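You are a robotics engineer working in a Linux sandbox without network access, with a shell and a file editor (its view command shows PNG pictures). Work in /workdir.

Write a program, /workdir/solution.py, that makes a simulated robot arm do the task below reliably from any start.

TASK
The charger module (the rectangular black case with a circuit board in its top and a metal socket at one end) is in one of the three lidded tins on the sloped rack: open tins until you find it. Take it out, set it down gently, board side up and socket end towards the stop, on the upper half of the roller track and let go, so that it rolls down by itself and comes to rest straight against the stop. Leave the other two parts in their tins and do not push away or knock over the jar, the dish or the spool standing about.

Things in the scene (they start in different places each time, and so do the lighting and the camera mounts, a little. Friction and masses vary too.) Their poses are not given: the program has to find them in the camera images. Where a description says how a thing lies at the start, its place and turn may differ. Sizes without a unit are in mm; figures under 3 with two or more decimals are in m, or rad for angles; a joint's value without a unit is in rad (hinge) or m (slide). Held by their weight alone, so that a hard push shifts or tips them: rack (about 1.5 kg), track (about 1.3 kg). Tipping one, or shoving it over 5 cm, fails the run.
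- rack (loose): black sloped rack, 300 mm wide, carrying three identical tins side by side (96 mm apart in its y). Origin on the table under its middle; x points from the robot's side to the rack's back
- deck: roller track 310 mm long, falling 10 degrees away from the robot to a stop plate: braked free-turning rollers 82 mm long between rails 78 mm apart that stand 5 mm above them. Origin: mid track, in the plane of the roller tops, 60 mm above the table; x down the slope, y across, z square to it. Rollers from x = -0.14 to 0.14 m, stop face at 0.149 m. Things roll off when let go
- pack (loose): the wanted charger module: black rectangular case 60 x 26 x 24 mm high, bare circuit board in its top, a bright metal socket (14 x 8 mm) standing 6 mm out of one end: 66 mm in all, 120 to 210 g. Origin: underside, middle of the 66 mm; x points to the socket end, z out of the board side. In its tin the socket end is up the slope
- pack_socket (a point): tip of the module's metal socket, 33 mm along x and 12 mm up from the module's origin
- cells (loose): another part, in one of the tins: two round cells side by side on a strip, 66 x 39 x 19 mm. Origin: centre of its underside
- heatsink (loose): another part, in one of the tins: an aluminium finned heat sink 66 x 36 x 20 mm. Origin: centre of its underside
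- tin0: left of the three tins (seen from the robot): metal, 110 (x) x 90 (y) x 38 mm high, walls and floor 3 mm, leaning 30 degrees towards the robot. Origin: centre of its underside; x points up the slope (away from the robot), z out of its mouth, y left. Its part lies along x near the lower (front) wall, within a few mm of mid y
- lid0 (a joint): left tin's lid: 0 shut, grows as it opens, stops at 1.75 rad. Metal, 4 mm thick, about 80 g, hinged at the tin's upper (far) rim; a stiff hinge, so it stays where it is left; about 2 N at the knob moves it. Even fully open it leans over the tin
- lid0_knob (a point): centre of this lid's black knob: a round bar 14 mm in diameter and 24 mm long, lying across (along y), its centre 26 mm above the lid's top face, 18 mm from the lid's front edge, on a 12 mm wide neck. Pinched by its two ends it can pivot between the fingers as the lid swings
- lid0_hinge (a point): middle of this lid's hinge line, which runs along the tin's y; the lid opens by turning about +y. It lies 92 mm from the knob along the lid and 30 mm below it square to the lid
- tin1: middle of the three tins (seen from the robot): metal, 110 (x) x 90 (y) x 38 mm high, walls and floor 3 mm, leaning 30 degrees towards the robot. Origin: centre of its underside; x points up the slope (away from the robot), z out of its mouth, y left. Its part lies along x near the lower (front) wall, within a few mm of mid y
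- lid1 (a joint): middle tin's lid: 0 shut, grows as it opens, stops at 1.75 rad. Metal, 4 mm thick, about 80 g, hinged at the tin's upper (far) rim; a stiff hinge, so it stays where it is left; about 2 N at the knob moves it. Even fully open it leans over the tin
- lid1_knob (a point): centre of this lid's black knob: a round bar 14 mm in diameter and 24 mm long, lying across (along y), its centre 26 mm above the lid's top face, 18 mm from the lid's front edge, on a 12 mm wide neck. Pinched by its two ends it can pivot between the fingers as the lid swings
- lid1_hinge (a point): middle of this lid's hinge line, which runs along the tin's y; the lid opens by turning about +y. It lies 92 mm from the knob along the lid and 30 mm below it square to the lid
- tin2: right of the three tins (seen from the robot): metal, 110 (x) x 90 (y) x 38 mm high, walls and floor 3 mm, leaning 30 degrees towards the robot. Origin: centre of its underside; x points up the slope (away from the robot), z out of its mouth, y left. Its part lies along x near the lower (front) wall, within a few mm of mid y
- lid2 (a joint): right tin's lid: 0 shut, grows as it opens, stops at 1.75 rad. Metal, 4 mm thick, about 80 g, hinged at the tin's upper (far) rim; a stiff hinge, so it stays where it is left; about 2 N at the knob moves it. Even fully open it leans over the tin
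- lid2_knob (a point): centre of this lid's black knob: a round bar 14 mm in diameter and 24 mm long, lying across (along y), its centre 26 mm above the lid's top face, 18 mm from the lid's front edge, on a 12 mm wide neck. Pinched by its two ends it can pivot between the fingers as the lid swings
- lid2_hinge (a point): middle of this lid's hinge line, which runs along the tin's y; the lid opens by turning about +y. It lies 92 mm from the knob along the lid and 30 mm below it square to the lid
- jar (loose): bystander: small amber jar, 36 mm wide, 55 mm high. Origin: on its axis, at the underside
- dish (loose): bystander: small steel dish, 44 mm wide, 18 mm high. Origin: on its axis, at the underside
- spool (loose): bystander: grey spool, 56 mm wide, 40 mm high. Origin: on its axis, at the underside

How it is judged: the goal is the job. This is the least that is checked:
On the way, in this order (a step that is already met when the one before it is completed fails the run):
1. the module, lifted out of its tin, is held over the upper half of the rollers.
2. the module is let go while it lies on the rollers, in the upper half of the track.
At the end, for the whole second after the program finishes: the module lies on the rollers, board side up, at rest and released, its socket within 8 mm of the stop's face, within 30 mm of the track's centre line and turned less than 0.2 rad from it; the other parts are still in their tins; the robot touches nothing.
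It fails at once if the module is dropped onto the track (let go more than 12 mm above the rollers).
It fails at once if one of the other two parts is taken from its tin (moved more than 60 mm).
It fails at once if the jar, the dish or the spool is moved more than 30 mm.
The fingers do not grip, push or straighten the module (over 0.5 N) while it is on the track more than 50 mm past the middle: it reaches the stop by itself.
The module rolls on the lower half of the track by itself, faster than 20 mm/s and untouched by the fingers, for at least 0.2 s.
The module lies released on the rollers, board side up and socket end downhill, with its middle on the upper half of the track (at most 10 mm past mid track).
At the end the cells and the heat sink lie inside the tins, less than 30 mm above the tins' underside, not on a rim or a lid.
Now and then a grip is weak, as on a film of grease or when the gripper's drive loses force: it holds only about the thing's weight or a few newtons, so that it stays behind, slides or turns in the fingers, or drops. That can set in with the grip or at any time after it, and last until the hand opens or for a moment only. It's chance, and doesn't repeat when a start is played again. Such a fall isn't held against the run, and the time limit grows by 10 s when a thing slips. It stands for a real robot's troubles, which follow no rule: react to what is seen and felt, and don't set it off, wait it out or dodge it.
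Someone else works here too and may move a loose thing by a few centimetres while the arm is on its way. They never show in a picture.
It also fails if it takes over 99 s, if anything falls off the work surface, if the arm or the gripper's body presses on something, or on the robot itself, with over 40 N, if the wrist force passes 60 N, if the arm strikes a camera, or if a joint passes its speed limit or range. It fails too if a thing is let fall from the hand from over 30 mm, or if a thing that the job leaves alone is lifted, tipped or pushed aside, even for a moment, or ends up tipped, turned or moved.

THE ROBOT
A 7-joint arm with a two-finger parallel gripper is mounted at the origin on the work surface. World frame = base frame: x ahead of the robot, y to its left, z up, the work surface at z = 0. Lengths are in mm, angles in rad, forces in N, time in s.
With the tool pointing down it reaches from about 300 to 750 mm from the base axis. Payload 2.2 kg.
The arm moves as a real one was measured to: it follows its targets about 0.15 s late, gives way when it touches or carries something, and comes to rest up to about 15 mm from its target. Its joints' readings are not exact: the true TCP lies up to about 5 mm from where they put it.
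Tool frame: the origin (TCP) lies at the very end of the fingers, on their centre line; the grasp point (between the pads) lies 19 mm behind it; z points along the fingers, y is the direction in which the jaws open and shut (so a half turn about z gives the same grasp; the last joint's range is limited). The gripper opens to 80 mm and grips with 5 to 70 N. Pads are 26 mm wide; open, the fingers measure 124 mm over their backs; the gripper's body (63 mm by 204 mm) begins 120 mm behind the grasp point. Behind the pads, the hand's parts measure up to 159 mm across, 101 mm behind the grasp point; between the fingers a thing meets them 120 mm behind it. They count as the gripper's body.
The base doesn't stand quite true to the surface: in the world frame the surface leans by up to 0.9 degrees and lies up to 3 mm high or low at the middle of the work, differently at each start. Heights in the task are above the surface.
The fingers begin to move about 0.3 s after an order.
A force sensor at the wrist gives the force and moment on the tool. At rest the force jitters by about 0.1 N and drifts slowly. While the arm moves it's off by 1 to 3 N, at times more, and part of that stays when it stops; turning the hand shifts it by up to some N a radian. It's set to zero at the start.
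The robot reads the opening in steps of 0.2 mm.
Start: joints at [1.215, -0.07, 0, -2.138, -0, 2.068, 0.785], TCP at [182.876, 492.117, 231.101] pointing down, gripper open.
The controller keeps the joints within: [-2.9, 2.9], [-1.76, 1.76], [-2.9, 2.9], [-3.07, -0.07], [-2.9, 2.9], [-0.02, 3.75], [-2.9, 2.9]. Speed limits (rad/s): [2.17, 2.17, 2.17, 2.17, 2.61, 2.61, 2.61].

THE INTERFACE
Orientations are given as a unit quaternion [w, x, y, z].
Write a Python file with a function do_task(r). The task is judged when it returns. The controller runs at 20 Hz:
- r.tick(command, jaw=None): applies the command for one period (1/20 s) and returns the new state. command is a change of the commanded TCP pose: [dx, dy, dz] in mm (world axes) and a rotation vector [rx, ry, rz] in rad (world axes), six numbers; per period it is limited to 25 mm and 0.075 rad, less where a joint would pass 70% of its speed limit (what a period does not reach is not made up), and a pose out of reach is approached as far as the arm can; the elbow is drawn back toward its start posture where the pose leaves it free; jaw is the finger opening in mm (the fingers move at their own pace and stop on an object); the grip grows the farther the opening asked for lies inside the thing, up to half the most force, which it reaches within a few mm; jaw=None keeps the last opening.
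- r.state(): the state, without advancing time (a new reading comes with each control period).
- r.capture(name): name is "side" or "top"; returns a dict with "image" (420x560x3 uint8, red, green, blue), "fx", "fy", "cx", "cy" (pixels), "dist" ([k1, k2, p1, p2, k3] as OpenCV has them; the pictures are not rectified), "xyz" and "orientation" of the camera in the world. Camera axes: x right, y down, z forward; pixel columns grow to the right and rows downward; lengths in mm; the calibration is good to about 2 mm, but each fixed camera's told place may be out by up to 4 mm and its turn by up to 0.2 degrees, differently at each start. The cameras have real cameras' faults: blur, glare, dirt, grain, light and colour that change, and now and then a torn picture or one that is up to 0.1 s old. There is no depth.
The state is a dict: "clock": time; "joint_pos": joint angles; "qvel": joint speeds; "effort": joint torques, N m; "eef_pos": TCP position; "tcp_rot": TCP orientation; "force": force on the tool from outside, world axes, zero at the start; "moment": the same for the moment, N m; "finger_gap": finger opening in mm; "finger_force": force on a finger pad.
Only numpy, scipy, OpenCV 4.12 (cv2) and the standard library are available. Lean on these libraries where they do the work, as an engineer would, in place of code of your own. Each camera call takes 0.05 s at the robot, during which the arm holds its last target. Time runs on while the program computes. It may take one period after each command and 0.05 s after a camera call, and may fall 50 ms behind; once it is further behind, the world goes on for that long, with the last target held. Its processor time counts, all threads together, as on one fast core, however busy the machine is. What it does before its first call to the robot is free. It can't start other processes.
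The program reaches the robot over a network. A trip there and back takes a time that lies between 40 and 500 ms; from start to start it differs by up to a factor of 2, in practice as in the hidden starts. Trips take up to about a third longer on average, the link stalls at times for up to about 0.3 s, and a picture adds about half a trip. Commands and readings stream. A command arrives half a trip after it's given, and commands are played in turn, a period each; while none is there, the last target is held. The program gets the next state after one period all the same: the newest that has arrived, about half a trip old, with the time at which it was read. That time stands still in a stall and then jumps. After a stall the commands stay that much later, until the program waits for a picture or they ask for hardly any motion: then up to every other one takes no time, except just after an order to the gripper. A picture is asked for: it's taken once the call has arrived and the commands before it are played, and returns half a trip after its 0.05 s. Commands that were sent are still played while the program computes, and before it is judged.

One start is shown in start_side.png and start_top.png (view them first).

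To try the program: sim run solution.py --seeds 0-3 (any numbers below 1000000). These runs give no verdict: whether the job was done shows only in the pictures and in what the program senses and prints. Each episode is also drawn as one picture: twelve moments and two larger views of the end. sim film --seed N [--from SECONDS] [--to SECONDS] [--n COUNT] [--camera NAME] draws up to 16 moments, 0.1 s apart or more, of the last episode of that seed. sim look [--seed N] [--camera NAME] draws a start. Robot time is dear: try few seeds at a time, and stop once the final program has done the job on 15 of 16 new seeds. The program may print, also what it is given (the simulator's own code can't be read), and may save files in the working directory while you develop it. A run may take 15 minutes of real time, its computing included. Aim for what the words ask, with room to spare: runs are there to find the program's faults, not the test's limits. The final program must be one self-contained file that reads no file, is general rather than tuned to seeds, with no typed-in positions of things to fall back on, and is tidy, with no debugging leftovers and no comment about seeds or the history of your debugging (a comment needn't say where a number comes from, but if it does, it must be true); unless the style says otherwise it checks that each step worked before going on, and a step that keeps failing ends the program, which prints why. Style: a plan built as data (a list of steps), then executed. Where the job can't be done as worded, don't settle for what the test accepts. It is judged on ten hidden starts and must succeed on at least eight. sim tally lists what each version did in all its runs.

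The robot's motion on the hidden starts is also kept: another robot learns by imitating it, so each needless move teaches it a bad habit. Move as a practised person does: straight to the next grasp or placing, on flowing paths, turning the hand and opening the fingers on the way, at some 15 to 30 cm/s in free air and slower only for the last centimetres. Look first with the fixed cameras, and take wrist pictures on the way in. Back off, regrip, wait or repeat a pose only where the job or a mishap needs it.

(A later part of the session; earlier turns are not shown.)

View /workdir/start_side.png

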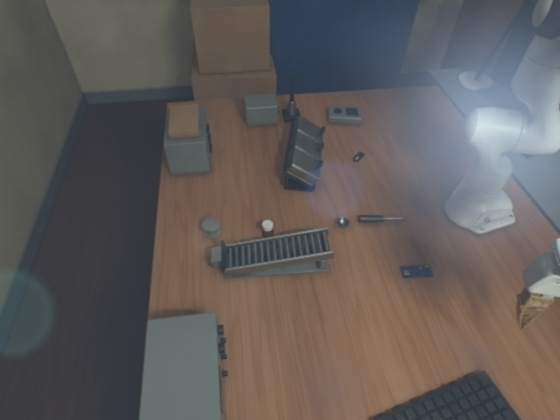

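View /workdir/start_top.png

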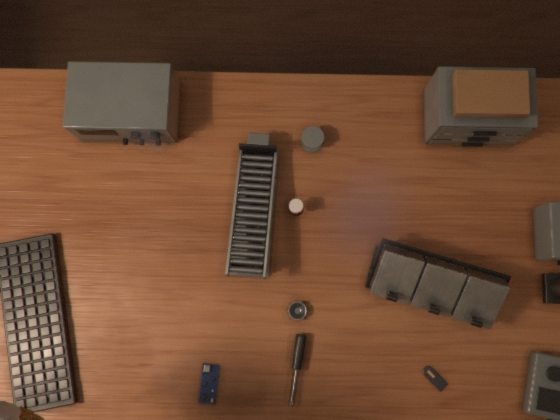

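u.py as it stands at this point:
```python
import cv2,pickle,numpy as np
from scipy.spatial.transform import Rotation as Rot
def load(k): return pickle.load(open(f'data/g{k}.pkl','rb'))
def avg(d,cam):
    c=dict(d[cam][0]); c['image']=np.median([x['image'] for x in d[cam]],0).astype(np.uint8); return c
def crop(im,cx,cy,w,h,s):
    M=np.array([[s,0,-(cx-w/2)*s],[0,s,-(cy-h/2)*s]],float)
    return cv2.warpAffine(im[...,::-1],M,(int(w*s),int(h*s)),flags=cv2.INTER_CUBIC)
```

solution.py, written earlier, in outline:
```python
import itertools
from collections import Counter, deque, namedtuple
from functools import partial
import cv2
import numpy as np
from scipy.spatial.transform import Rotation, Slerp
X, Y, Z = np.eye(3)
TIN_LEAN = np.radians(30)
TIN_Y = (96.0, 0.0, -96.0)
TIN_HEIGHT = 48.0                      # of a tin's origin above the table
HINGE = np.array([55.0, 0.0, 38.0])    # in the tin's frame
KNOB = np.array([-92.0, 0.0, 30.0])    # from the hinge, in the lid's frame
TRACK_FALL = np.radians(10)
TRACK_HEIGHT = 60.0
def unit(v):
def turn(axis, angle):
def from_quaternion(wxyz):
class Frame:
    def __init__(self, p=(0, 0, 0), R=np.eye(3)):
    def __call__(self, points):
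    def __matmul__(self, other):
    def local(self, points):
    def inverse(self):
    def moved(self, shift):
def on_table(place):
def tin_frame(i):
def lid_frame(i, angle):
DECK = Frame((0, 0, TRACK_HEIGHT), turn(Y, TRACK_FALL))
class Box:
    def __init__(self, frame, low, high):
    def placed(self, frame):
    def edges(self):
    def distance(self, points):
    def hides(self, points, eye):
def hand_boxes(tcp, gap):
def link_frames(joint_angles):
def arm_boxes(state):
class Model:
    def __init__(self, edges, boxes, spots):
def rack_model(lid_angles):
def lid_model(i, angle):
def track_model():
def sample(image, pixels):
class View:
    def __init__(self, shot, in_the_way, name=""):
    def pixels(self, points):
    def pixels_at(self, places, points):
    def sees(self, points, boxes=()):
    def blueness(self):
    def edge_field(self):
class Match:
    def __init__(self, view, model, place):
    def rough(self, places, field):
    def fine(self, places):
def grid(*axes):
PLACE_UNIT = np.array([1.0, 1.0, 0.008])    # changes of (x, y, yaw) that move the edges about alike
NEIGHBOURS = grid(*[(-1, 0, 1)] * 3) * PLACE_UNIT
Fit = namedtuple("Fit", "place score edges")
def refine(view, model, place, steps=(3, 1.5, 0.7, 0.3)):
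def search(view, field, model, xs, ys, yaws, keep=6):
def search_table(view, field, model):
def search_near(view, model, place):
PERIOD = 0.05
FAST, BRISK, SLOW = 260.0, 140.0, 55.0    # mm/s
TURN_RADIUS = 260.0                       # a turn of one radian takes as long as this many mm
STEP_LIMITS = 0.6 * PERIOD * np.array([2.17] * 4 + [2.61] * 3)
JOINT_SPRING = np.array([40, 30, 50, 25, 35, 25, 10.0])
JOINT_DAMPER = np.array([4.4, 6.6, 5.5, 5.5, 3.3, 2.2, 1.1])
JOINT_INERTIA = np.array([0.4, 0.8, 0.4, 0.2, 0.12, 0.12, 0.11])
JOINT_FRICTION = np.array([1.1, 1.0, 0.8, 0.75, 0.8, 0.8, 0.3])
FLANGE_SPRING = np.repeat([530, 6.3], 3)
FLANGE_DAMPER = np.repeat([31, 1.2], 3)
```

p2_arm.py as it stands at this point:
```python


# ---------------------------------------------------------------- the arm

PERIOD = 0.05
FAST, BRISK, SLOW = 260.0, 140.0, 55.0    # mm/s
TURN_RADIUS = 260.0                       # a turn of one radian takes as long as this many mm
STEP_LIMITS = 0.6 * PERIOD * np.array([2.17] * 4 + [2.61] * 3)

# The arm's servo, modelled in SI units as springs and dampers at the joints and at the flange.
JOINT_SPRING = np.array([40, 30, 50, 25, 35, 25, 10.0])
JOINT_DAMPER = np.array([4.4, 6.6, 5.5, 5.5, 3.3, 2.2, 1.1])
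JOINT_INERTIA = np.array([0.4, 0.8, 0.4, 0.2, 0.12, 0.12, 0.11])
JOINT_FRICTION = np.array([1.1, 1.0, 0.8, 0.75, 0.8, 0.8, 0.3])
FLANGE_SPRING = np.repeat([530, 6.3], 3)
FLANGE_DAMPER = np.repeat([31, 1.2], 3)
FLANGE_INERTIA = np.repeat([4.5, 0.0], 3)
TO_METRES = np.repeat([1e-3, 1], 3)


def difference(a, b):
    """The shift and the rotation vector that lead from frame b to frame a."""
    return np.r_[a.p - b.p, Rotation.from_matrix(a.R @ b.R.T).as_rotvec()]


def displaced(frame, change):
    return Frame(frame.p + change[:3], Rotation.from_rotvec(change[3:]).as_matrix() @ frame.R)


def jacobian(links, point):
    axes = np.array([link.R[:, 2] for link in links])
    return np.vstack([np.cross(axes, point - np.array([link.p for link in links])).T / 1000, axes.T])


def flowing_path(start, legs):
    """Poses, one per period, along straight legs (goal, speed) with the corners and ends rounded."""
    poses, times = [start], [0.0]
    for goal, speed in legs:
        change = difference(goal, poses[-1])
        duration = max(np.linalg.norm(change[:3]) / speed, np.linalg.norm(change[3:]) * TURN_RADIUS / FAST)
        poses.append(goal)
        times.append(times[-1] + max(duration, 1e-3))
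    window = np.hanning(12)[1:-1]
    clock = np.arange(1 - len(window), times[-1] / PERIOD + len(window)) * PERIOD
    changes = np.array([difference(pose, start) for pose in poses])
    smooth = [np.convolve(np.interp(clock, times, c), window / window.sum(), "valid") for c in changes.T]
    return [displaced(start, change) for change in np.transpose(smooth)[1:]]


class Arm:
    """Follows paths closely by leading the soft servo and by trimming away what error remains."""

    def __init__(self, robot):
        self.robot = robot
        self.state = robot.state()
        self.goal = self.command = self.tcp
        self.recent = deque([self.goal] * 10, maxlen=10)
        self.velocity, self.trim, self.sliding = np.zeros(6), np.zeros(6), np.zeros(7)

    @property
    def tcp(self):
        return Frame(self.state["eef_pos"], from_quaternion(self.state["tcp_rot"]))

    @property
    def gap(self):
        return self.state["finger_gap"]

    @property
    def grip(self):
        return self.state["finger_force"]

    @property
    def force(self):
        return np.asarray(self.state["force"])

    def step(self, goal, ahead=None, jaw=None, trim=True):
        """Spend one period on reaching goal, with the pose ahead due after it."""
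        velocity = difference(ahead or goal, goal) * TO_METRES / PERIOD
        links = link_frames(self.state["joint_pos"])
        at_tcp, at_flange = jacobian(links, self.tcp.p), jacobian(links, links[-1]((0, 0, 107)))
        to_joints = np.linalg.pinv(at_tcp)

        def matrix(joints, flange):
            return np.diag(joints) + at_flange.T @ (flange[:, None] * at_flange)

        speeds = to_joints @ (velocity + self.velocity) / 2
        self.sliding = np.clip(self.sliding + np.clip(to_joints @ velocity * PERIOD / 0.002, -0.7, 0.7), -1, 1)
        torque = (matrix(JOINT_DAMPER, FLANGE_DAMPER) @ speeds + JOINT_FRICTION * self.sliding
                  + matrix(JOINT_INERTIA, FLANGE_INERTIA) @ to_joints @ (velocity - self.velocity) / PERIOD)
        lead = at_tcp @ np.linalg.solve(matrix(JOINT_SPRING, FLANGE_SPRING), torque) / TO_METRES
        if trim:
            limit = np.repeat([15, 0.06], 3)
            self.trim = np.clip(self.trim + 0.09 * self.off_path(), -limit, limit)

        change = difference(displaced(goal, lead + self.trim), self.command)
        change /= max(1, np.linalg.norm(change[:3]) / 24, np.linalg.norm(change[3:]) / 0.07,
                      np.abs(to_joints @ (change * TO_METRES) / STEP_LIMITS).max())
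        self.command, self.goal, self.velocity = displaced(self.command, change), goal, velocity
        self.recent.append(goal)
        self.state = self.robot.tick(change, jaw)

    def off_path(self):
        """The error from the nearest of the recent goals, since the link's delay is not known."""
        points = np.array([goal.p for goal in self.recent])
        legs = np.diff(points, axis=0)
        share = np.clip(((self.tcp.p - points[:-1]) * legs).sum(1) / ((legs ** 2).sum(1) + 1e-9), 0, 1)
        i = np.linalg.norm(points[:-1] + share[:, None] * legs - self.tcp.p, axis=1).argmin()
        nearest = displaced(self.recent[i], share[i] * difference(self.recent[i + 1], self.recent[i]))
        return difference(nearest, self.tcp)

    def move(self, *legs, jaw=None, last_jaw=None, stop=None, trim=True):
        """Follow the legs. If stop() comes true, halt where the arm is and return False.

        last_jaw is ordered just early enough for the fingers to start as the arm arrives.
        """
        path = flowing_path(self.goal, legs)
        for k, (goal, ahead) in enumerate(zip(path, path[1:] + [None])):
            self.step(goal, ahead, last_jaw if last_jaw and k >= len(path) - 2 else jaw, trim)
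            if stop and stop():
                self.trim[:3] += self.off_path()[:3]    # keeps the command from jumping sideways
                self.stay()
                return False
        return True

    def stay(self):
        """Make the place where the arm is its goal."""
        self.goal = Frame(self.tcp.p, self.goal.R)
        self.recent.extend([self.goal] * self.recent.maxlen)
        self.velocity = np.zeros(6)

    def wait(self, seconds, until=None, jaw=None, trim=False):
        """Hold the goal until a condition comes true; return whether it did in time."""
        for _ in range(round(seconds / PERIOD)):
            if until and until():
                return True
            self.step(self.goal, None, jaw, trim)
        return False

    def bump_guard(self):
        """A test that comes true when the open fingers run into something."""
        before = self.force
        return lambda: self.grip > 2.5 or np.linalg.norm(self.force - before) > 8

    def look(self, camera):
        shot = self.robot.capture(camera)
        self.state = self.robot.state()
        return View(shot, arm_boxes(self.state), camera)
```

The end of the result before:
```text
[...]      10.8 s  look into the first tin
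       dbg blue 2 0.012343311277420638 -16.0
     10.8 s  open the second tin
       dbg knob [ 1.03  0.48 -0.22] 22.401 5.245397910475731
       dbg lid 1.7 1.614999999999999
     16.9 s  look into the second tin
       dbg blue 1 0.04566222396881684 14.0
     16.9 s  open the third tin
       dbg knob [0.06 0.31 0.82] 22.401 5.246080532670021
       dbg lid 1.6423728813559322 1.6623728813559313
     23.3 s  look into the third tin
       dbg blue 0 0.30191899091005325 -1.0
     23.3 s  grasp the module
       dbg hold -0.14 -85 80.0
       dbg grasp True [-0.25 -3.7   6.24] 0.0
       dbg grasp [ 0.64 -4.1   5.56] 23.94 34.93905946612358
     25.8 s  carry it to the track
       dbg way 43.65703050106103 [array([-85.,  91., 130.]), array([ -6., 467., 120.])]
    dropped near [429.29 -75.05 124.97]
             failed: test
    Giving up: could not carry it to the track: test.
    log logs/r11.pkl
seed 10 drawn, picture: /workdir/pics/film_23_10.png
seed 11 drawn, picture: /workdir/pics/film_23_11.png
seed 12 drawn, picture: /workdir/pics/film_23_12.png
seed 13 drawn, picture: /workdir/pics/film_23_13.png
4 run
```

```bash
cd /workdir; cat > a6.py <<'E'
from solution import *
from u import crop
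import pickle,sys
rows=[]
for k in (9,10,11,8):
    d=pickle.load(open(f'logs/r{k}.pkl','rb'));S=d['shots'];V=[View(s,arm_boxes(s['state'])) for s in S]
    if k==8:
        c=V[0].pixels(np.array([500,152,60.]));rows.append(np.hstack([crop(V[j].image,*c,130,100,4) for j in (0,3,4)]));continue
    p=[s for s in d['L'] if s['finger_gap']<24.5][-1]['eef_pos']*[1,1,0]
    rows.append(np.hstack([crop(V[j].image,*V[j].pixels(p),130,100,4) for j in (0,-3,-2)]))
cv2.imwrite('z.png',np.vstack(rows))
E
python3 a6.py
```

View /workdir/z.png

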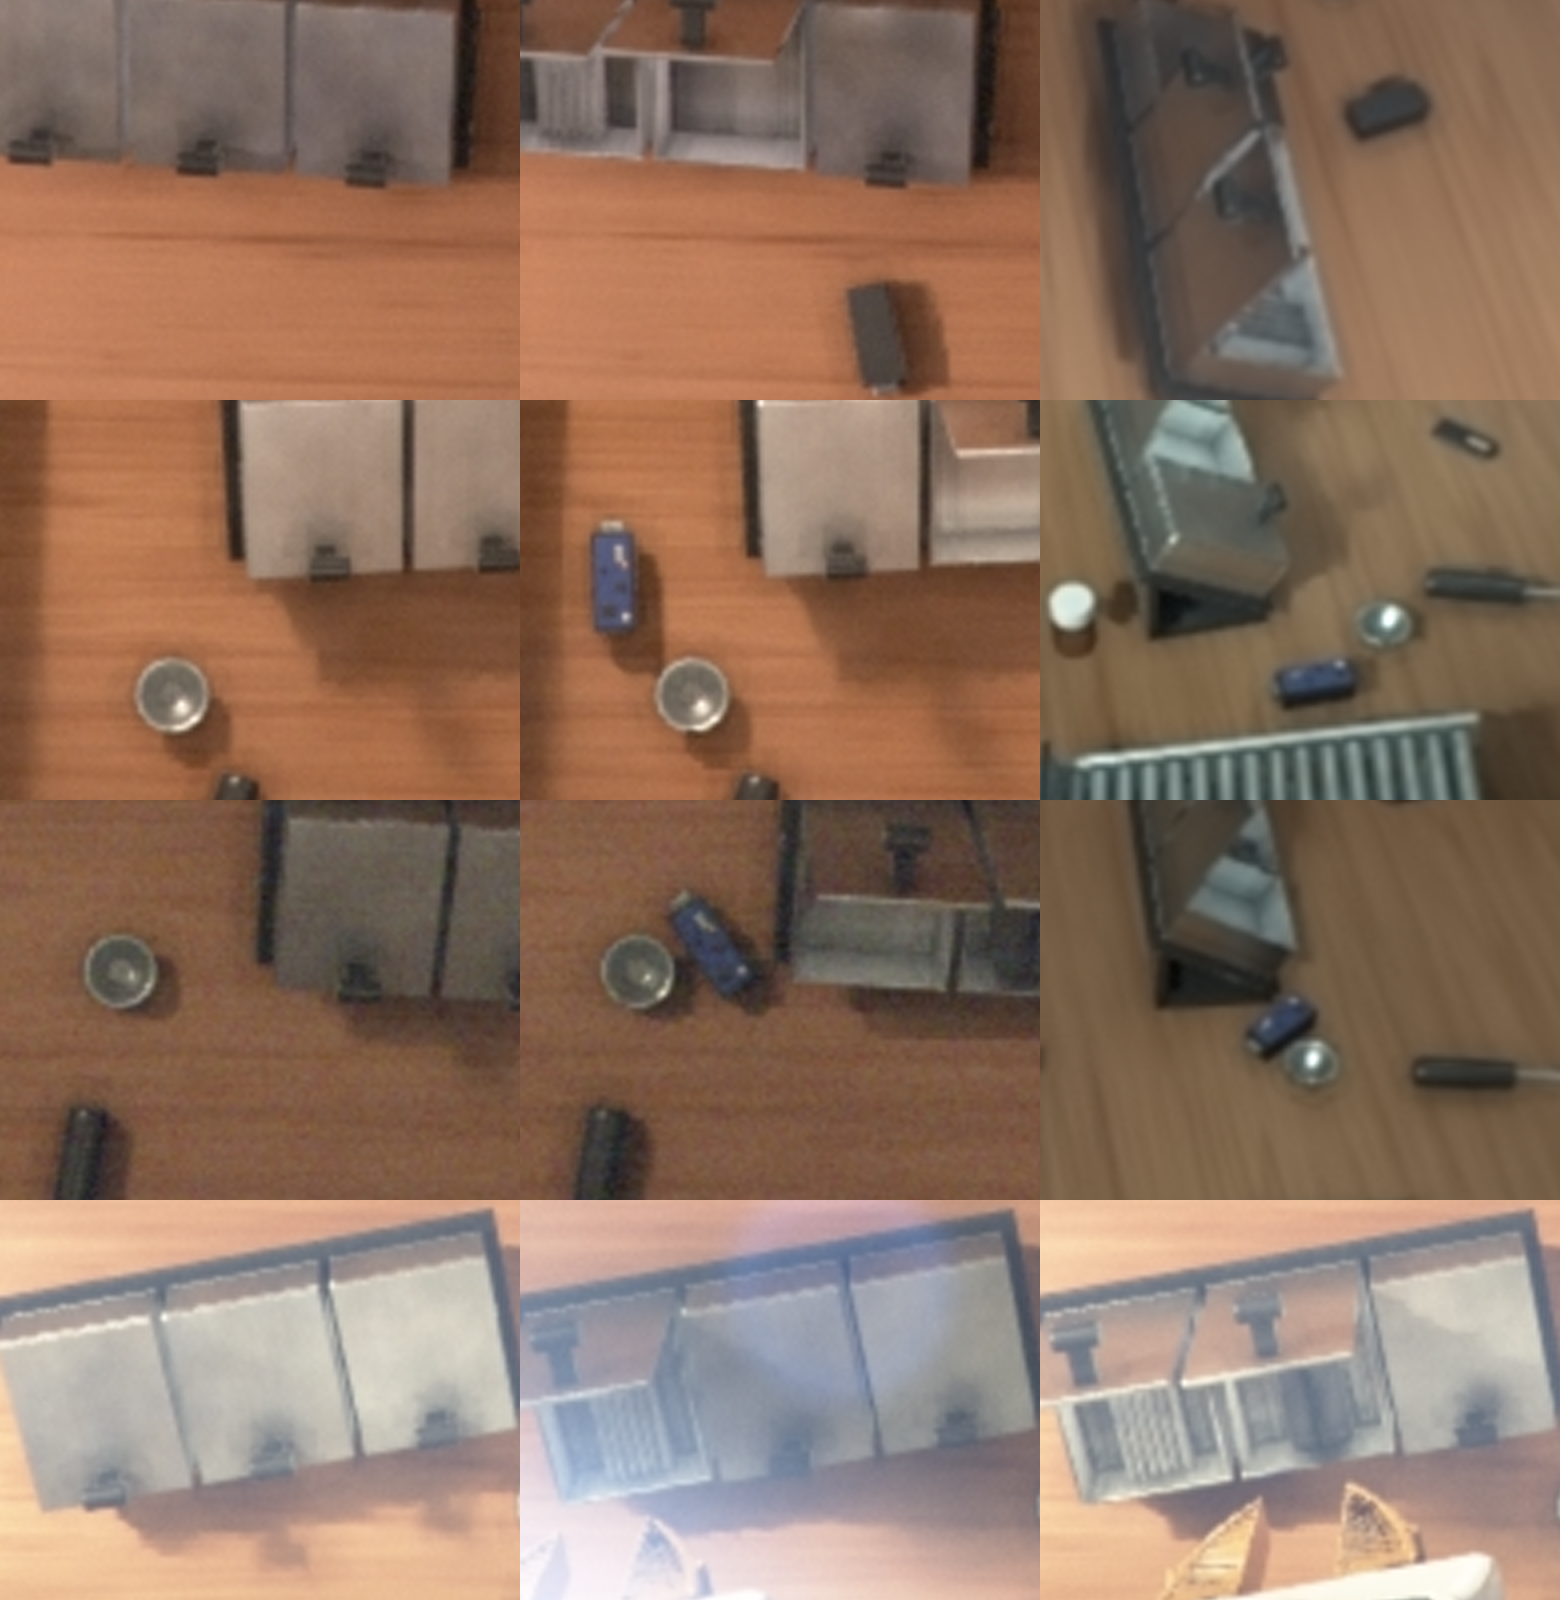

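```bash
cd /workdir; cat > a7.py <<'E'
from solution import *
import pickle
np.set_printoptions(precision=2,suppress=True,linewidth=200)
cases=[(0,7,[1.5,1.58,1.47],[0,1,2],1),(1,7,[1.47,1.58,1.47],[0,1,2],0),(2,7,[1.47,1.6,1.44],[0,1,2],1),(3,7,[1.5,1.6,1.4],[0,1,2],0),(6,4,[1.63,1.6,0],[0,1],1),(7,5,[1.6]*3,[0,1,2],0),(8,3,[1.65,0,0],[0],2),(8,4,[1.65,1.6,0],[0,1],2),(9,4,[1.65,1.65,0],[0,1],1),(10,4,[0,1.62,1.65],[1,2],1),(11,5,[1.65]*3,[0,1,2],0)]
def feats(V,F,ang,i):
    ys=np.arange(-36,37.);P=(F@tin_frame(i))(grid(np.arange(-48,6.),ys,[27])).reshape(-1,len(ys),3)
    lids=[b.placed(F) for k in range(3) if ang[k] for b in lid_model(k,ang[k]-.06).boxes]
    rows=V.sees(P[:,abs(ys)<20],lids).all(1);im=V.image.astype(np.float32)
    c=sample(im,V.pixels(P[rows])).mean(0);out=[]
    dark=np.median(sample(im,V.pixels((F@tin_frame(i))(grid([60.],np.arange(-40,41.,2),[0]))[None]))[0],0)
    y0=np.argmax(np.where(abs(ys)<=10,np.convolve(np.log(c[:,2]+12)-np.log(c[:,:2]+12).mean(1),np.ones(23),'same'),-99))
    part=c[abs(ys-ys[y0])<=8].mean(0);tin=np.median(c[abs(ys-ys[y0])>15],0)
    lg=lambda x:np.log(x[2]+12)-np.log(x[:2]+12).mean()
    f1=lg(part)-lg(tin)
    u=(part[:2].mean()-dark[:2].mean())/(tin[:2].mean()-dark[:2].mean());ref=dark+np.clip(u,0,1)*(tin-dark)
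    f3=lg(part)-lg(ref)
    d=lambda x:x[2]-x[:2].mean()
    return np.array([f1,f3,(d(part)-d(tin))/tin.mean(),(d(part)-d(ref))/(tin-dark).mean()]),part,tin,dark
R={0:[],1:[]}
for k,j,ang,tins,mod in cases:
    S=pickle.load(open(f'logs/r{k}.pkl','rb'))['shots'];V0=View(S[0],[]);p=search_table(V0,V0.edge_field(),rack_model([0]*3)).place
    V=View(S[j],arm_boxes(S[j]['state']));F=on_table(search_near(V,rack_model(ang),p).place)
    for i in tins:
        o=[]
        for hz in ((0,0,0),(.06,.07,.12),(.05,.05,.18)):
            W=View(dict(S[j],image=(np.clip((S[j]['image']/255)**2.2+hz,0,1)**(1/2.2)*255).astype(np.uint8)),V.in_the_way);o.append(feats(W,F,ang,i))
        print(k,i,'MOD' if i==mod else '   ',*[x[0] for x in o],*[x.round() for x in o[0][1:]]);R[i==mod].append([x[0] for x in o])
print(np.min(R[1],0),np.max(R[0],0),sep='\n')
E
python3 a7.py
```

```text
0 0     [-0.02 -0.01 -0.01 -0.03] [ 0.02 -0.    0.01 -0.02] [ 0.03 -0.    0.02 -0.02] [92. 86. 74.] [93. 90. 78.] [53. 48. 37.]
0 1 MOD [0.34 0.41 0.37 0.89] [0.15 0.11 0.16 0.73] [0.16 0.08 0.16 0.59] [57. 62. 78.] [85. 79. 72.] [51. 47. 36.]
0 2     [0.01 0.04 0.03 0.06] [0.05 0.01 0.05 0.02] [0.08 0.   0.06 0.01] [89. 86. 78.] [111. 106.  95.] [48. 43. 32.]
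1 0 MOD [0.2  0.12 0.17 0.27] [0.12 0.04 0.1  0.22] [0.17 0.04 0.13 0.21] [51. 54. 63.] [89. 93. 86.] [58. 56. 59.]
1 1     [ 0.01 -0.02  0.01 -0.09] [ 0.03 -0.01  0.02 -0.07] [ 0.05 -0.    0.03 -0.06] [63. 63. 62.] [73. 76. 72.] [56. 56. 58.]
1 2     [0.   0.   0.   0.01] [0.   0.   0.   0.01] [0. 0. 0. 0.] [85. 90. 85.] [86. 91. 85.] [52. 51. 50.]
2 0     [ 0.04  0.04 -0.01 -0.07] [-0.05 -0.05 -0.06 -0.61] [-0.09 -0.09 -0.08 -0.91] [120. 102.  92.] [92. 75. 66.] [82. 55. 46.]
2 1 MOD [0.21 0.27 0.23 1.02] [0.12 0.08 0.12 0.88] [0.16 0.09 0.13 0.93] [51. 42. 47.] [85. 71. 62.] [69. 54. 45.]
2 2     [0.02 0.08 0.07 0.24] [0.08 0.03 0.07 0.22] [0.12 0.03 0.09 0.24] [54. 47. 42.] [83. 72. 63.] [62. 49. 41.]
3 0 MOD [0.35 0.35 0.41 0.64] [0.16 0.14 0.19 0.72] [0.14 0.11 0.17 0.59] [76. 80. 99.] [89. 83. 74.] [36. 31. 25.]
3 1     [-0.   -0.   -0.06 -0.1 ] [-0.06 -0.06 -0.07 -0.29] [-0.11 -0.11 -0.1  -0.41] [131. 122. 109.] [89. 83. 74.] [35. 29. 24.]
3 2     [-0.01 -0.01 -0.02 -0.03] [-0.02 -0.02 -0.02 -0.06] [-0.03 -0.03 -0.02 -0.09] [98. 94. 82.] [91. 85. 76.] [33. 28. 22.]
6 0     [ 0.06  0.06 -0.01 -0.06] [-0.06 -0.06 -0.07 -1.13] [-0.11 -0.11 -0.1  -1.71] [113.  96.  86.] [83. 62. 54.] [75. 51. 42.]
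6 1 MOD [0.31 0.38 0.32 1.8 ] [0.12 0.1  0.12 1.53] [0.16 0.11 0.13 1.61] [41. 36. 45.] [74. 62. 54.] [63. 49. 40.]
7 0 MOD [0.36 0.39 0.41 1.06] [0.16 0.13 0.18 0.98] [0.16 0.1  0.17 0.81] [60. 66. 86.] [81. 78. 72.] [53. 47. 41.]
7 1     [-0.   -0.   -0.01 -0.03] [-0.01 -0.01 -0.01 -0.09] [-0.02 -0.02 -0.02 -0.12] [88. 84. 77.] [80. 77. 71.] [52. 45. 40.]
7 2     [0.02 0.02 0.02 0.04] [-0. -0. -0. -0.] [-0.01 -0.01 -0.   -0.04] [84. 79. 75.] [73. 69. 63.] [49. 45. 40.]
8 0     [0.   0.   0.01 0.05] [0.   0.   0.01 0.04] [-0.   -0.    0.01  0.03] [163. 180. 201.] [155. 173. 191.] [115. 129. 147.]
8 0     [-0.04 -0.04 -0.04 -0.23] [-0.04 -0.04 -0.04 -0.28] [-0.05 -0.05 -0.04 -0.32] [169. 172. 169.] [150. 155. 158.] [122. 126. 136.]
8 1     [0.11 0.04 0.09 0.2 ] [0.09 0.03 0.08 0.19] [0.11 0.02 0.09 0.17] [115. 125. 138.] [150. 155. 157.] [118. 124. 134.]
9 0     [ 0.02  0.02 -0.01 -0.03] [-0.04 -0.04 -0.04 -0.31] [-0.09 -0.09 -0.07 -0.54] [120. 109. 105.] [86. 77. 73.] [68. 57. 51.]
9 1 MOD [0.36 0.37 0.45 1.33] [0.17 0.16 0.2  1.36] [0.14 0.12 0.18 1.15] [ 72.  74. 101.] [84. 75. 73.] [59. 49. 45.]
10 1 MOD [0.28 0.32 0.24 0.42] [0.22 0.1  0.18 0.31] [0.3  0.11 0.22 0.33] [47. 42. 52.] [119. 105.  94.] [67. 56. 49.]
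10 2     [ 0.01  0.01 -0.01 -0.01] [-0.01 -0.01 -0.01 -0.05] [-0.02 -0.02 -0.02 -0.08] [129. 115. 103.] [119. 105.  94.] [61. 50. 44.]
11 0 MOD [0.34 0.33 0.31 0.78] [0.14 0.08 0.13 0.56] [0.18 0.06 0.15 0.48] [43. 48. 64.] [78. 78. 72.] [50. 49. 46.]
11 1     [0.05 0.   0.06 0.  ] [ 0.06 -0.    0.05 -0.  ] [0.09 0.   0.07 0.  ] [51. 48. 49.] [73. 71. 67.] [42. 40. 42.]
11 2     [0.02 0.02 0.02 0.04] [0.   0.   0.   0.03] [-0.   -0.    0.    0.01] [80. 79. 74.] [79. 78. 71.] [43. 41. 42.]
[[0.2  0.12 0.17 0.27]
 [0.12 0.04 0.1  0.22]
 [0.14 0.04 0.13 0.21]]
[[0.11 0.08 0.09 0.24]
 [0.09 0.03 0.08 0.22]
 [0.12 0.03 0.09 0.24]]
```

```bash
cd /workdir; cat > a8.py <<'E'
from solution import *
import pickle,sys
np.set_printoptions(precision=1,suppress=True,linewidth=200)
d=pickle.load(open(f'logs/r{sys.argv[1]}.pkl','rb'));S=d['shots'];L=d['L'];V=View(S[0],[])
F=on_table(search_table(V,V.edge_field(),rack_model([0]*3)).place)@tin_frame(int(sys.argv[2]))
a,b=float(sys.argv[3]),float(sys.argv[4]);f0=None
for s in L:
    if a<=s['clock']<=b:
        if f0 is None:f0=s['force']
        print(s['tag'][-18:],'%.2f'%s['clock'],F.local(s['ref']),F.local(s['eef_pos']),'trim',s['trim'][:3]@F.R,'F',(s['force']-f0)@F.R,round(s['finger_gap'],1),round(s['finger_force'],1),s['joint_pos'][[1,3,5]])
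E
python3 a8.py 11 0 23.3 27.3; python3 - <<'E'
import pickle,numpy as np
for k in range(6,12):
    L=pickle.load(open(f'/workdir/logs/r{k}.pkl','rb'))['L'];f=np.array([s['force'] for s in L]);n=np.linalg.norm(f,axis=1);i=n.argmax();print(k,n[i].round(1),L[i]['clock'],L[i]['tag'],L[i]['finger_force'])
E
```

```text
do_task/grasp/move 23.45 [-23.   -0.5 151.7] [-22.7   5.4 149.3] trim [ 2.   3.6 -0.9] F [0. 0. 0.] 46.0 0.0 [-0.5 -2.9  2.7]
do_task/grasp/move 23.49 [-23.   -0.5 151. ] [-22.7   5.5 149.3] trim [ 1.9  3.1 -0.7] F [-0.   0.1  0.1] 46.0 0.0 [-0.5 -2.9  2.7]
do_task/grasp/move 23.54 [-23.   -0.5 149.3] [-22.7   5.5 149.3] trim [ 1.9  2.6 -0.5] F [0.  0.1 0.1] 46.0 0.0 [-0.5 -2.9  2.7]
do_task/grasp/move 23.59 [-23.   -0.5 146.1] [-22.8   5.6 149.3] trim [ 1.9  2.  -0.5] F [-0.1 -0.1  0.6] 46.0 0.0 [-0.5 -2.9  2.7]
do_task/grasp/move 23.65 [-22.9  -0.6 141.1] [-23.2   6.  148.3] trim [ 1.9  1.5 -0.5] F [ 0.1 -0.3  0.9] 46.0 0.0 [-0.5 -2.9  2.7]
do_task/grasp/move 23.69 [-22.9  -0.6 134.3] [-23.6   6.2 146.4] trim [ 1.9  0.9 -0.5] F [ 0.  -0.2  1.2] 46.0 0.0 [-0.5 -2.9  2.7]
do_task/grasp/move 23.71 [-22.9  -0.7 126. ] [-23.8   6.2 145.2] trim [ 2.   0.3 -0.5] F [ 0.6 -0.2  1.3] 46.0 0.0 [-0.5 -2.9  2.7]
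do_task/grasp/move 23.71 [-22.9  -0.8 116.7] [-23.8   6.2 145.2] trim [ 2.  -0.3 -0.5] F [ 0.6 -0.2  1.3] 46.0 0.0 [-0.5 -2.9  2.7]
do_task/grasp/move 23.71 [-22.9  -0.9 106.8] [-23.8   6.2 145.2] trim [ 2.1 -0.9 -0.5] F [ 0.6 -0.2  1.3] 46.0 0.0 [-0.5 -2.9  2.7]
do_task/grasp/move 23.71 [-22.8  -1.   97. ] [-23.8   6.2 145.2] trim [ 2.2 -1.5 -0.5] F [ 0.6 -0.2  1.3] 46.0 0.0 [-0.5 -2.9  2.7]
do_task/grasp/move 23.95 [-22.8  -1.1  87.5] [-25.8   4.7 112.2] trim [ 2.3 -2.1 -0.5] F [-1.1 -0.2 -0.7] 41.2 0.0 [-0.4 -2.9  2.8]
do_task/grasp/move 24.00 [-22.8  -1.1  78.8] [-25.7   3.6 106.8] trim [ 2.5 -2.6 -0.5] F [ 0.4 -0.5 -1. ] 41.0 0.0 [-0.3 -2.9  2.9]
do_task/grasp/move 24.04 [-22.8  -1.2  71.1] [-25.1   2.8 103.7] trim [ 2.8 -3.  -0.5] F [-0.4  0.1 -0.6] 41.0 0.0 [-0.3 -2.9  2.9]
do_task/grasp/move 24.09 [-22.8  -1.2  64.5] [-23.4   1.9 100.7] trim [ 3.  -3.4 -0.5] F [ 0.2  0.1 -0.1] 41.0 0.0 [-0.3 -2.9  2.9]
do_task/grasp/move 24.15 [-22.8  -1.3  59.1] [-20.8   1.4  96.7] trim [ 3.  -3.6 -0.5] F [-0.4  0.   1.2] 41.0 0.0 [-0.3 -2.8  2.9]
do_task/grasp/move 24.20 [-22.7  -1.3  54.6] [-19.1   1.6  92.2] trim [ 2.9 -3.8 -0.5] F [-0.1 -0.6  1.2] 41.0 0.0 [-0.3 -2.8  2.9]
do_task/grasp/move 24.24 [-22.7  -1.4  50.7] [-18.2   2.   87.6] trim [ 2.5 -4.1 -0.5] F [0.3 0.  1.4] 41.0 0.0 [-0.3 -2.8  2.9]
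do_task/grasp/move 24.30 [-22.7  -1.4  47.1] [-17.9   2.5  80.3] trim [ 2.1 -4.4 -0.5] F [0.6 0.9 0.3] 41.0 0.0 [-0.2 -2.8  3. ]
do_task/grasp/move 24.35 [-22.7  -1.4  43.6] [-18.1   2.4  73.7] trim [ 1.7 -4.7 -0.5] F [ 1.   1.1 -0.6] 41.0 0.0 [-0.2 -2.8  3. ]
do_task/grasp/move 24.40 [-22.7  -1.4  40.1] [-18.7   2.   67.2] trim [ 1.3 -5.  -0.5] F [0.2 0.3 0.3] 41.0 0.0 [-0.2 -2.8  3. ]
do_task/grasp/move 24.45 [-22.7  -1.4  36.6] [-19.3   1.5  61.2] trim [ 0.9 -5.3 -0.5] F [-0.   0.6  0.4] 41.0 0.0 [-0.2 -2.8  3. ]
do_task/grasp/move 24.50 [-22.7  -1.5  33.1] [-19.8   1.1  55.9] trim [ 0.6 -5.5 -0.5] F [-0.2 -1.   0.5] 41.0 0.0 [-0.1 -2.8  3. ]
do_task/grasp/move 24.54 [-22.7  -1.5  29.6] [-20.2   0.9  51.8] trim [ 0.3 -5.8 -0.5] F [-0.3 -0.2  0. ] 41.0 0.0 [-0.1 -2.8  3.1]
do_task/grasp/move 24.59 [-22.7  -1.5  26.1] [-20.5   0.6  47.4] trim [ 0.1 -6.  -0.5] F [-1.2 -0.3 -0.2] 41.0 0.0 [-0.1 -2.8  3.1]
do_task/grasp/move 24.65 [-22.7  -1.5  22.7] [-20.8   0.4  42.5] trim [-0.1 -6.2 -0.5] F [ 0.3 -0.1 -0.2] 41.0 0.0 [-0.1 -2.8  3.1]
do_task/grasp/move 24.69 [-22.7  -1.6  19.6] [-21.    0.   39.2] trim [-0.3 -6.3 -0.5] F [-0.4 -0.6 -0.5] 41.0 0.0 [-0.  -2.8  3.1]
do_task/grasp/move 24.75 [-22.7  -1.6  16.8] [-21.1  -0.8  34.8] trim [-0.5 -6.4 -0.5] F [ 0.1 -0.5  0.4] 41.0 0.0 [-0.  -2.7  3.1]
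do_task/grasp/move 24.80 [-22.7  -1.6  14.7] [-21.5  -2.   31.2] trim [-0.6 -6.5 -0.5] F [-0.3 -0.4 -0.2] 41.0 0.0 [-0.  -2.7  3.1]
do_task/grasp/move 24.85 [-22.7  -1.6  13.1] [-21.7  -3.5  27.7] trim [-0.7 -6.5 -0.5] F [-0.1 -0.2  0.5] 41.0 0.0 [ 0.  -2.7  3.1]
do_task/grasp/move 24.90 [-22.7  -1.6  12.1] [-21.9  -4.6  24.2] trim [-0.8 -6.3 -0.5] F [ 0.  -0.3  0.5] 41.0 0.0 [ 0.  -2.7  3.1]
do_task/grasp/move 24.95 [-22.7  -1.6  11.6] [-21.8  -5.1  20.9] trim [-0.9 -6.  -0.5] F [-0.1  0.5  0.2] 41.0 0.0 [ 0.  -2.7  3.1]
do_task/grasp/move 24.99 [-22.7  -1.6  11.5] [-21.7  -5.1  18.2] trim [-1.  -5.7 -0.5] F [-0.3  0.8  0.5] 41.0 0.0 [ 0.1 -2.7  3.1]
do_task/grasp/move 25.04 [-22.7  -1.6  11.4] [-21.6  -5.   15.3] trim [-1.1 -5.4 -0.5] F [-0.2  0.2  0.4] 41.0 0.0 [ 0.1 -2.7  3.1]
do_task/grasp/wait 25.10 [-22.7  -1.6  11.4] [-21.8  -5.   12.7] trim [-1.2 -5.  -0.5] F [-0.1  0.5 -0.3] 41.0 0.0 [ 0.1 -2.7  3.1]
do_task/grasp/wait 25.14 [-22.7  -1.6  11.4] [-22.1  -5.1  11.3] trim [-1.3 -4.7 -0.5] F [ 0.3 -0.1  0.3] 41.0 0.0 [ 0.1 -2.7  3.1]
do_task/grasp/wait 25.20 [-22.7  -1.6  11.4] [-22.6  -5.3  10.1] trim [-1.3 -4.4 -0.5] F [ 0.2 -0.1  0.4] 41.0 0.0 [ 0.1 -2.7  3.1]
do_task/grasp/wait 25.25 [-22.7  -1.6  11.4] [-23.   -5.3   9.7] trim [-1.3 -4.1 -0.3] F [-0.  -0.2 -0.1] 41.0 0.0 [ 0.1 -2.7  3.1]
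do_task/grasp/wait 25.30 [-22.7  -1.6  11.4] [-23.1  -5.1   9.6] trim [-1.3 -4.1 -0.3] F [ 0.2 -0.   0.2] 41.0 0.0 [ 0.1 -2.7  3.1]
do_task/grasp/wait 25.35 [-22.7  -1.6  11.4] [-23.   -5.    9.5] trim [-1.3 -4.1 -0.3] F [-0.1  0.2  0.4] 41.0 0.0 [ 0.1 -2.7  3.1]
do_task/grasp/wait 25.40 [-22.7  -1.6  11.4] [-22.9  -4.7   9.5] trim [-1.3 -4.1 -0.3] F [-0.3  0.   0.6] 41.0 0.0 [ 0.1 -2.7  3.1]
do_task/grasp/wait 25.45 [-22.7  -1.6  11.4] [-22.7  -4.8   9.4] trim [-1.3 -4.1 -0.3] F [0.1 0.2 0.2] 41.0 0.0 [ 0.1 -2.7  3.1]
do_task/grasp/wait 25.49 [-22.7  -1.6  11.4] [-22.6  -4.9   9.3] trim [-1.3 -4.1 -0.3] F [ 0.2 -0.2  0.2] 41.0 0.0 [ 0.1 -2.7  3.1]
do_task/grasp/wait 25.55 [-22.7  -1.6  11.4] [-22.4  -5.2   9.3] trim [-1.3 -4.1 -0.3] F [-0.  -0.3 -0. ] 38.3 0.0 [ 0.1 -2.7  3.1]
do_task/grasp/wait 25.60 [-22.7  -1.6  11.4] [-22.3  -5.6   9.2] trim [-1.3 -4.1 -0.3] F [-0.  -0.2 -0.1] 34.0 0.0 [ 0.1 -2.7  3.1]
do_task/grasp/wait 25.65 [-22.7  -1.6  11.4] [-22.2  -5.8   9.2] trim [-1.3 -4.1 -0.3] F [ 0.2 -0.5  0.2] 29.4 0.0 [ 0.1 -2.7  3.1]
do_task/grasp/wait 25.70 [-22.7  -1.6  11.4] [-22.1  -5.7   9.1] trim [-1.3 -4.1 -0.3] F [-0.1  0.1  1.6] 24.6 18.2 [ 0.1 -2.7  3.1]
do_task/grasp/wait 25.75 [-22.7  -1.6  11.4] [-22.2  -5.7   9. ] trim [-1.3 -4.1 -0.3] F [-0.6  0.9  8.7] 23.9 34.9 [ 0.1 -2.7  3.1]
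task/do_task/carry 25.80 [-22.1  -5.7   9.1] [-22.2  -5.7   9. ] trim [-1.3 -4.1 -0.3] F [-1.   1.2 12.6] 23.9 35.0 [ 0.1 -2.7  3.1]
task/do_task/carry 25.85 [-22.1  -5.7   9.5] [-22.2  -5.7   9. ] trim [-1.3 -4.1 -0.3] F [-0.7  1.3 11.6] 23.9 35.0 [ 0.1 -2.7  3.1]
task/do_task/carry 25.90 [-21.9  -5.7  10.4] [-22.2  -5.7   9. ] trim [-1.3 -4.1 -0.3] F [-0.8  1.2 11.4] 23.9 35.0 [ 0.1 -2.7  3.1]
task/do_task/carry 25.94 [-21.7  -5.7  12.1] [-22.2  -5.7   9. ] trim [-1.3 -4.1 -0.3] F [-0.7  1.4 11.7] 23.9 35.0 [ 0.1 -2.7  3.1]
task/do_task/carry 26.00 [-21.2  -5.7  14.9] [-22.1  -5.7   9. ] trim [-1.3 -4.1 -0.3] F [-0.9  1.3 11.8] 23.9 35.0 [ 0.1 -2.7  3.1]
task/do_task/carry 26.05 [-20.6  -5.7  18.5] [-22.2  -5.7   9. ] trim [-1.3 -4.1 -0.3] F [-0.7  1.2 11.7] 23.9 35.0 [ 0.1 -2.7  3.1]
task/do_task/carry 26.09 [-19.9  -5.7  23. ] [-22.2  -5.8   9. ] trim [-1.3 -4.1 -0.3] F [-0.5  2.1  9.6] 23.9 34.9 [ 0.1 -2.7  3.1]
task/do_task/carry 26.14 [-19.1  -5.6  28.1] [-22.1  -6.5   9.1] trim [-1.3 -4.1 -0.3] F [-0.4  1.6  1.1] 23.9 34.9 [ 0.1 -2.7  3.1]
task/do_task/carry 26.19 [-18.2  -5.6  33.5] [-22.2  -8.    9.3] trim [-1.3 -4.  -0.3] F [ 0.1  0.5 -1.9] 23.9 34.9 [ 0.1 -2.7  3.1]
task/do_task/carry 26.25 [-17.4  -5.6  39. ] [-22.1  -9.7  10.5] trim [-1.3 -3.8 -0.3] F [ 0.4 -0.6 -2.9] 23.9 34.9 [ 0.1 -2.7  3.1]
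task/do_task/carry 26.30 [-16.9  -5.6  44.8] [-21.9  -9.4  12.5] trim [-1.3 -3.5 -0.3] F [ 0.1 -1.1 -1.7] 23.9 34.9 [ 0.1 -2.7  3.1]
task/do_task/carry 26.34 [-16.8  -5.5  51.2] [-21.7  -8.1  15. ] trim [-1.3 -3.2 -0.3] F [-0.2 -0.1 -1.8] 23.9 34.9 [ 0.1 -2.7  3.1]
task/do_task/carry 26.40 [-17.4  -5.5  58.7] [-21.5  -6.1  19.9] trim [-1.2 -2.9 -0.3] F [-1.5  0.7 -1.2] 23.9 34.9 [ 0.  -2.7  3.1]
task/do_task/carry 26.45 [-18.9  -5.3  67.2] [-21.   -4.9  25. ] trim [-1.1 -2.9 -0.3] F [-0.9  0.1 -1.3] 23.9 34.9 [ 0.  -2.7  3.1]
task/do_task/carry 26.50 [-21.1  -4.8  76.6] [-20.5  -4.1  30.6] trim [-1.  -3.  -0.4] F [-0.1  0.5 -1.3] 23.9 34.9 [-0.  -2.7  3.1]
task/do_task/carry 26.55 [-23.7  -3.5  86.1] [-20.1  -3.6  36.5] trim [-0.9 -3.1 -0.4] F [-0.3 -0.  -2.1] 23.9 34.9 [-0.  -2.7  3.1]
task/do_task/carry 26.60 [-26.1  -0.6  94.7] [-20.   -3.2  42.8] trim [-0.7 -3.3 -0.4] F [-0.8  0.7 -1.9] 23.9 34.9 [-0.1 -2.7  3. ]
task/do_task/carry 26.64 [-27.8   4.3 101.5] [-20.   -2.8  48.4] trim [-0.4 -3.5 -0.4] F [-0.7 -0.3 -2. ] 23.9 34.9 [-0.1 -2.8  3. ]
task/do_task/carry 26.70 [-28.4  11.4 105.9] [-20.4  -1.7  57.3] trim [-0.1 -3.8 -0.4] F [-0.3 -1.7 -1.8] 23.9 34.9 [-0.1 -2.8  3. ]
task/do_task/carry 26.75 [-28.   20.6 108.1] [-21.3  -0.3  65.9] trim [ 0.2 -4.1 -0.4] F [-0.5 -1.8 -1.5] 23.9 34.9 [-0.2 -2.8  3. ]
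task/do_task/carry 26.80 [-26.6  31.5 108.3] [-22.6   1.6  75.1] trim [ 0.4 -4.5 -0.4] F [-0.  -1.4 -1.6] 23.9 34.9 [-0.2 -2.8  2.9]
task/do_task/carry 26.84 [-24.7  43.6 107.3] [-23.9   3.5  82.6] trim [ 0.6 -5.1 -0.3] F [-0.9  0.3 -0.4] 23.9 34.9 [-0.2 -2.8  2.9]
task/do_task/carry 26.90 [-22.5  56.1 105.7] [-26.2   6.5  91.9] trim [ 0.6 -5.8 -0.2] F [ 0.2 -0.6  0.3] 23.9 34.9 [-0.3 -2.9  2.9]
task/do_task/carry 26.95 [-20.2  68.8 104. ] [-28.3   9.5  98.3] trim [ 0.6 -6.3  0.2] F [-1.2 -0.4  0.4] 23.9 34.9 [-0.3 -2.9  2.9]
task/do_task/carry 27.00 [-17.9  81.5 102.3] [-30.2  13.1 102.7] trim [ 0.6 -6.6  0.6] F [-1.7 -0.7  0.3] 23.9 34.9 [-0.3 -2.9  2.9]
task/do_task/carry 27.05 [-15.6  94.2 100.6] [-31.6  17.2 105.2] trim [ 0.8 -6.7  0.9] F [-1.8 -0.9  0.7] 23.9 34.9 [-0.4 -2.9  2.8]
task/do_task/carry 27.09 [-13.4 106.9  98.8] [-32.4  21.2 106. ] trim [ 1.1 -6.7  1.1] F [-0.3 -0.7  1. ] 23.9 34.9 [-0.4 -2.9  2.8]
task/do_task/carry 27.15 [-11.1 119.6  97.1] [-33.1  27.6 105.8] trim [ 1.5 -6.8  1.3] F [-1.4 -0.8 -0.8] 23.9 34.9 [-0.4 -2.9  2.8]
task/do_task/carry 27.20 [ -8.8 132.3  95.4] [-33.2  34.1 105.5] trim [ 2.  -6.9  1.5] F [-1.8 -0.5 -0.5] 23.9 34.9 [-0.4 -2.9  2.8]
task/do_task/carry 27.25 [ -6.6 144.9  93.7] [-32.4  41.6 105.4] trim [ 2.6 -6.9  1.7] F [-0.9 -0.7 -0.7] 23.9 34.9 [-0.4 -2.9  2.8]
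task/do_task/carry 27.30 [ -4.3 157.6  92. ] [-30.4  49.9 105.3] trim [ 3.3 -7.   1.9] F [-1.1 -1.2 -1.7] 24.1 24.2 [-0.4 -2.8  2.8]
6 8.3 22.95 do_task/let_go/wait 34.9995893239975
7 6.3 14.0667 open_tin/swing_lid/move 5.355064496397972
8 13.6 17.375 do_task/grasp/wait 35.41198253631592
9 7.6 19.6167 do_task/carry/move 0.0
10 8.4 20.9083 do_task/carry/move 0.0
11 12.0 25.8 do_task/do_task/carry 34.963126480579376
```

```bash
cd /workdir; python3 - <<'E'
s=open('p2_arm.py').read()
a=s.index('        speeds = to_joints');b=s.index('        change /= max(1')
s=s[:a]+'''        error = self.off_path() if trim and self.fresh else np.zeros(6)
        speeds = to_joints @ (velocity + self.velocity) / 2
        wanted = to_joints @ (velocity * PERIOD + ERROR_TO_FRICTION * error * TO_METRES)
        self.sliding = np.clip(self.sliding + np.clip(wanted / 0.002, -0.7, 0.7), -1, 1)
        torque = (matrix(JOINT_DAMPER, FLANGE_DAMPER) @ speeds + JOINT_FRICTION * self.sliding
                  + matrix(JOINT_INERTIA, FLANGE_INERTIA) @ to_joints @ (velocity - self.velocity) / PERIOD)
        lead = at_tcp @ np.linalg.solve(matrix(JOINT_SPRING, FLANGE_SPRING), torque) / TO_METRES
        self.trim = np.clip(self.trim + ERROR_TO_TRIM * error, -TRIM_LIMITS, TRIM_LIMITS)
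        if self.fresh:
            self.push = ERROR_TO_PUSH * error

        change = difference(displaced(goal, lead + self.trim + self.push), self.command)
'''+s[b:]
s=s.replace('''        self.state = self.robot.tick(change, jaw)
''','''        clock = self.state["clock"]
        self.state = self.robot.tick(change, jaw)
        self.fresh = self.state["clock"] > clock
''')
s=s.replace('''        self.velocity, self.trim, self.sliding = np.zeros(6), np.zeros(6), np.zeros(7)
''','''        self.velocity, self.trim, self.push = np.zeros((3, 6))
        self.sliding = np.zeros(7)    # the way each joint's friction acts, from -1 to 1
        self.fresh = True             # whether the last state was a new reading
''')
s=s.replace('TO_METRES = np.repeat([1e-3, 1], 3)\n','''TO_METRES = np.repeat([1e-3, 1], 3)

ERROR_TO_PUSH, ERROR_TO_TRIM, ERROR_TO_FRICTION = 0.0, 0.09, 0.0    # feedback gains, per period
TRIM_LIMITS = np.repeat([15, 0.06], 3)
''')
open('p2_arm.py','w').write(s)
t=open('t2.py').read();t=t[:t.index('np.set_print')]+'''
def run(g):
  global ERROR_TO_PUSH, ERROR_TO_TRIM, ERROR_TO_FRICTION
  ERROR_TO_PUSH, ERROR_TO_TRIM, ERROR_TO_FRICTION=g;O=[]
  for sd,(fs,dl,pl) in enumerate(((1,2,(533,103,-.21)),(.7,2,(499,-209,.39)),(1.3,3,(590,303,.35)),(1,3,(497,-234,-.06)),(1.2,2,(497,-234,-.06)),(.8,3,(580,200,0)),(1,6,(533,103,-.21)))):
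    a=Arm(Plant(fs,dl,sd));F=on_table(pl);hand=lambda t:F.R@turn(Y,-np.radians(t))@np.diag([1.,-1,-1]);out=[]
    def mv(*l,rec=False,**k):
        E=[];a.move(*l,stop=lambda:E.append(np.linalg.norm(a.off_path()[:3])),**k)
        if rec: a.wait(.25,trim=True);out.append(max(max(E[-10:]),np.linalg.norm(a.tcp.p-a.goal.p)))
        else: a.wait(.2)
    for i in range(2):
        R=hand(10);kn=lambda t:(F@lid_frame(i,t))(KNOB)+R[:,2]*12;pre=(Frame(kn(0)-R[:,2]*45,R),FAST)
        if i==0: mv(pre);mv((Frame(kn(0),R),90),rec=True)
        else: mv(pre,(Frame(kn(0),R),90),rec=True)
        mv(*[(Frame(kn(t),R),120) for t in np.linspace(0,1.65,15)[1:]],trim=False)
        y=TIN_Y[i];mv((Frame(F((15,y,240)),R),BRISK),(Frame(F((-55,y,240)),hand(14)),FAST),(Frame(F((-95,y,170)),hand(20)),FAST))
    mv((Frame((F@tin_frame(1))((-22,0,62)),hand(22)),200),(Frame((F@tin_frame(1))((-22,0,10)),hand(22)),70),rec=True);O.append(out)
  O=np.array(O);return g,O[:-1].mean(0).round(1),O[:-1].max(0).round(1),O[-1].round(1)
from multiprocessing import Pool
for x in Pool(4).imap(run,[(0,.09,0),(0,.05,0),(.4,.09,0),(.4,.05,0),(.8,.09,0),(.8,.05,0),(.4,.05,.1),(.4,.05,.3),(0,.03,.3),(.4,.02,.3),(.8,.05,.15),(.6,.13,0)]): print(*x)
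'''
open('t3.py','w').write(t)
E
OMP_NUM_THREADS=1 python3 t3.py
```

```text
(0, 0.09, 0) [4.3 4.3 2.6] [6.9 5.7 3.8] [4.6 7.4 3.8]
(0, 0.05, 0) [4.4 3.7 2.4] [7.1 4.7 3.2] [2.8 6.8 3.4]
(0.4, 0.09, 0) [3.7 3.5 2.7] [6.4 5.1 3.6] [4.5 9.4 3.7]
(0.4, 0.05, 0) [3.7 3.2 2.5] [6.1 4.4 3.4] [3.  8.4 4.2]
(0.8, 0.09, 0) [3.4 3.6 3.6] [5.8 4.7 5.6] [ 5.9 11.9  2.9]
(0.8, 0.05, 0) [3.4 3.2 3.1] [5.8 4.4 5. ] [ 3.5 10.9  5.4]
(0.4, 0.05, 0.1) [3.6 3.3 2.5] [6.7 5.6 3.6] [2.2 5.7 3.2]
(0.4, 0.05, 0.3) [3.4 3.1 2.5] [5.9 3.8 3.3] [2.1 5.9 3.1]
(0, 0.03, 0.3) [4.1 3.  2.2] [6.9 4.5 2.7] [1.6 5.5 1.9]
(0.4, 0.02, 0.3) [3.6 2.8 2.4] [5.8 3.6 3.1] [1.5 5.7 2.6]
(0.8, 0.05, 0.15) [3.5 3.8 2.9] [5.4 7.2 4.3] [4.  7.5 5.7]
(0.6, 0.13, 0) [3.5 4.  3.4] [6.2 5.6 4.6] [ 6.9 12.7  3.9]
```

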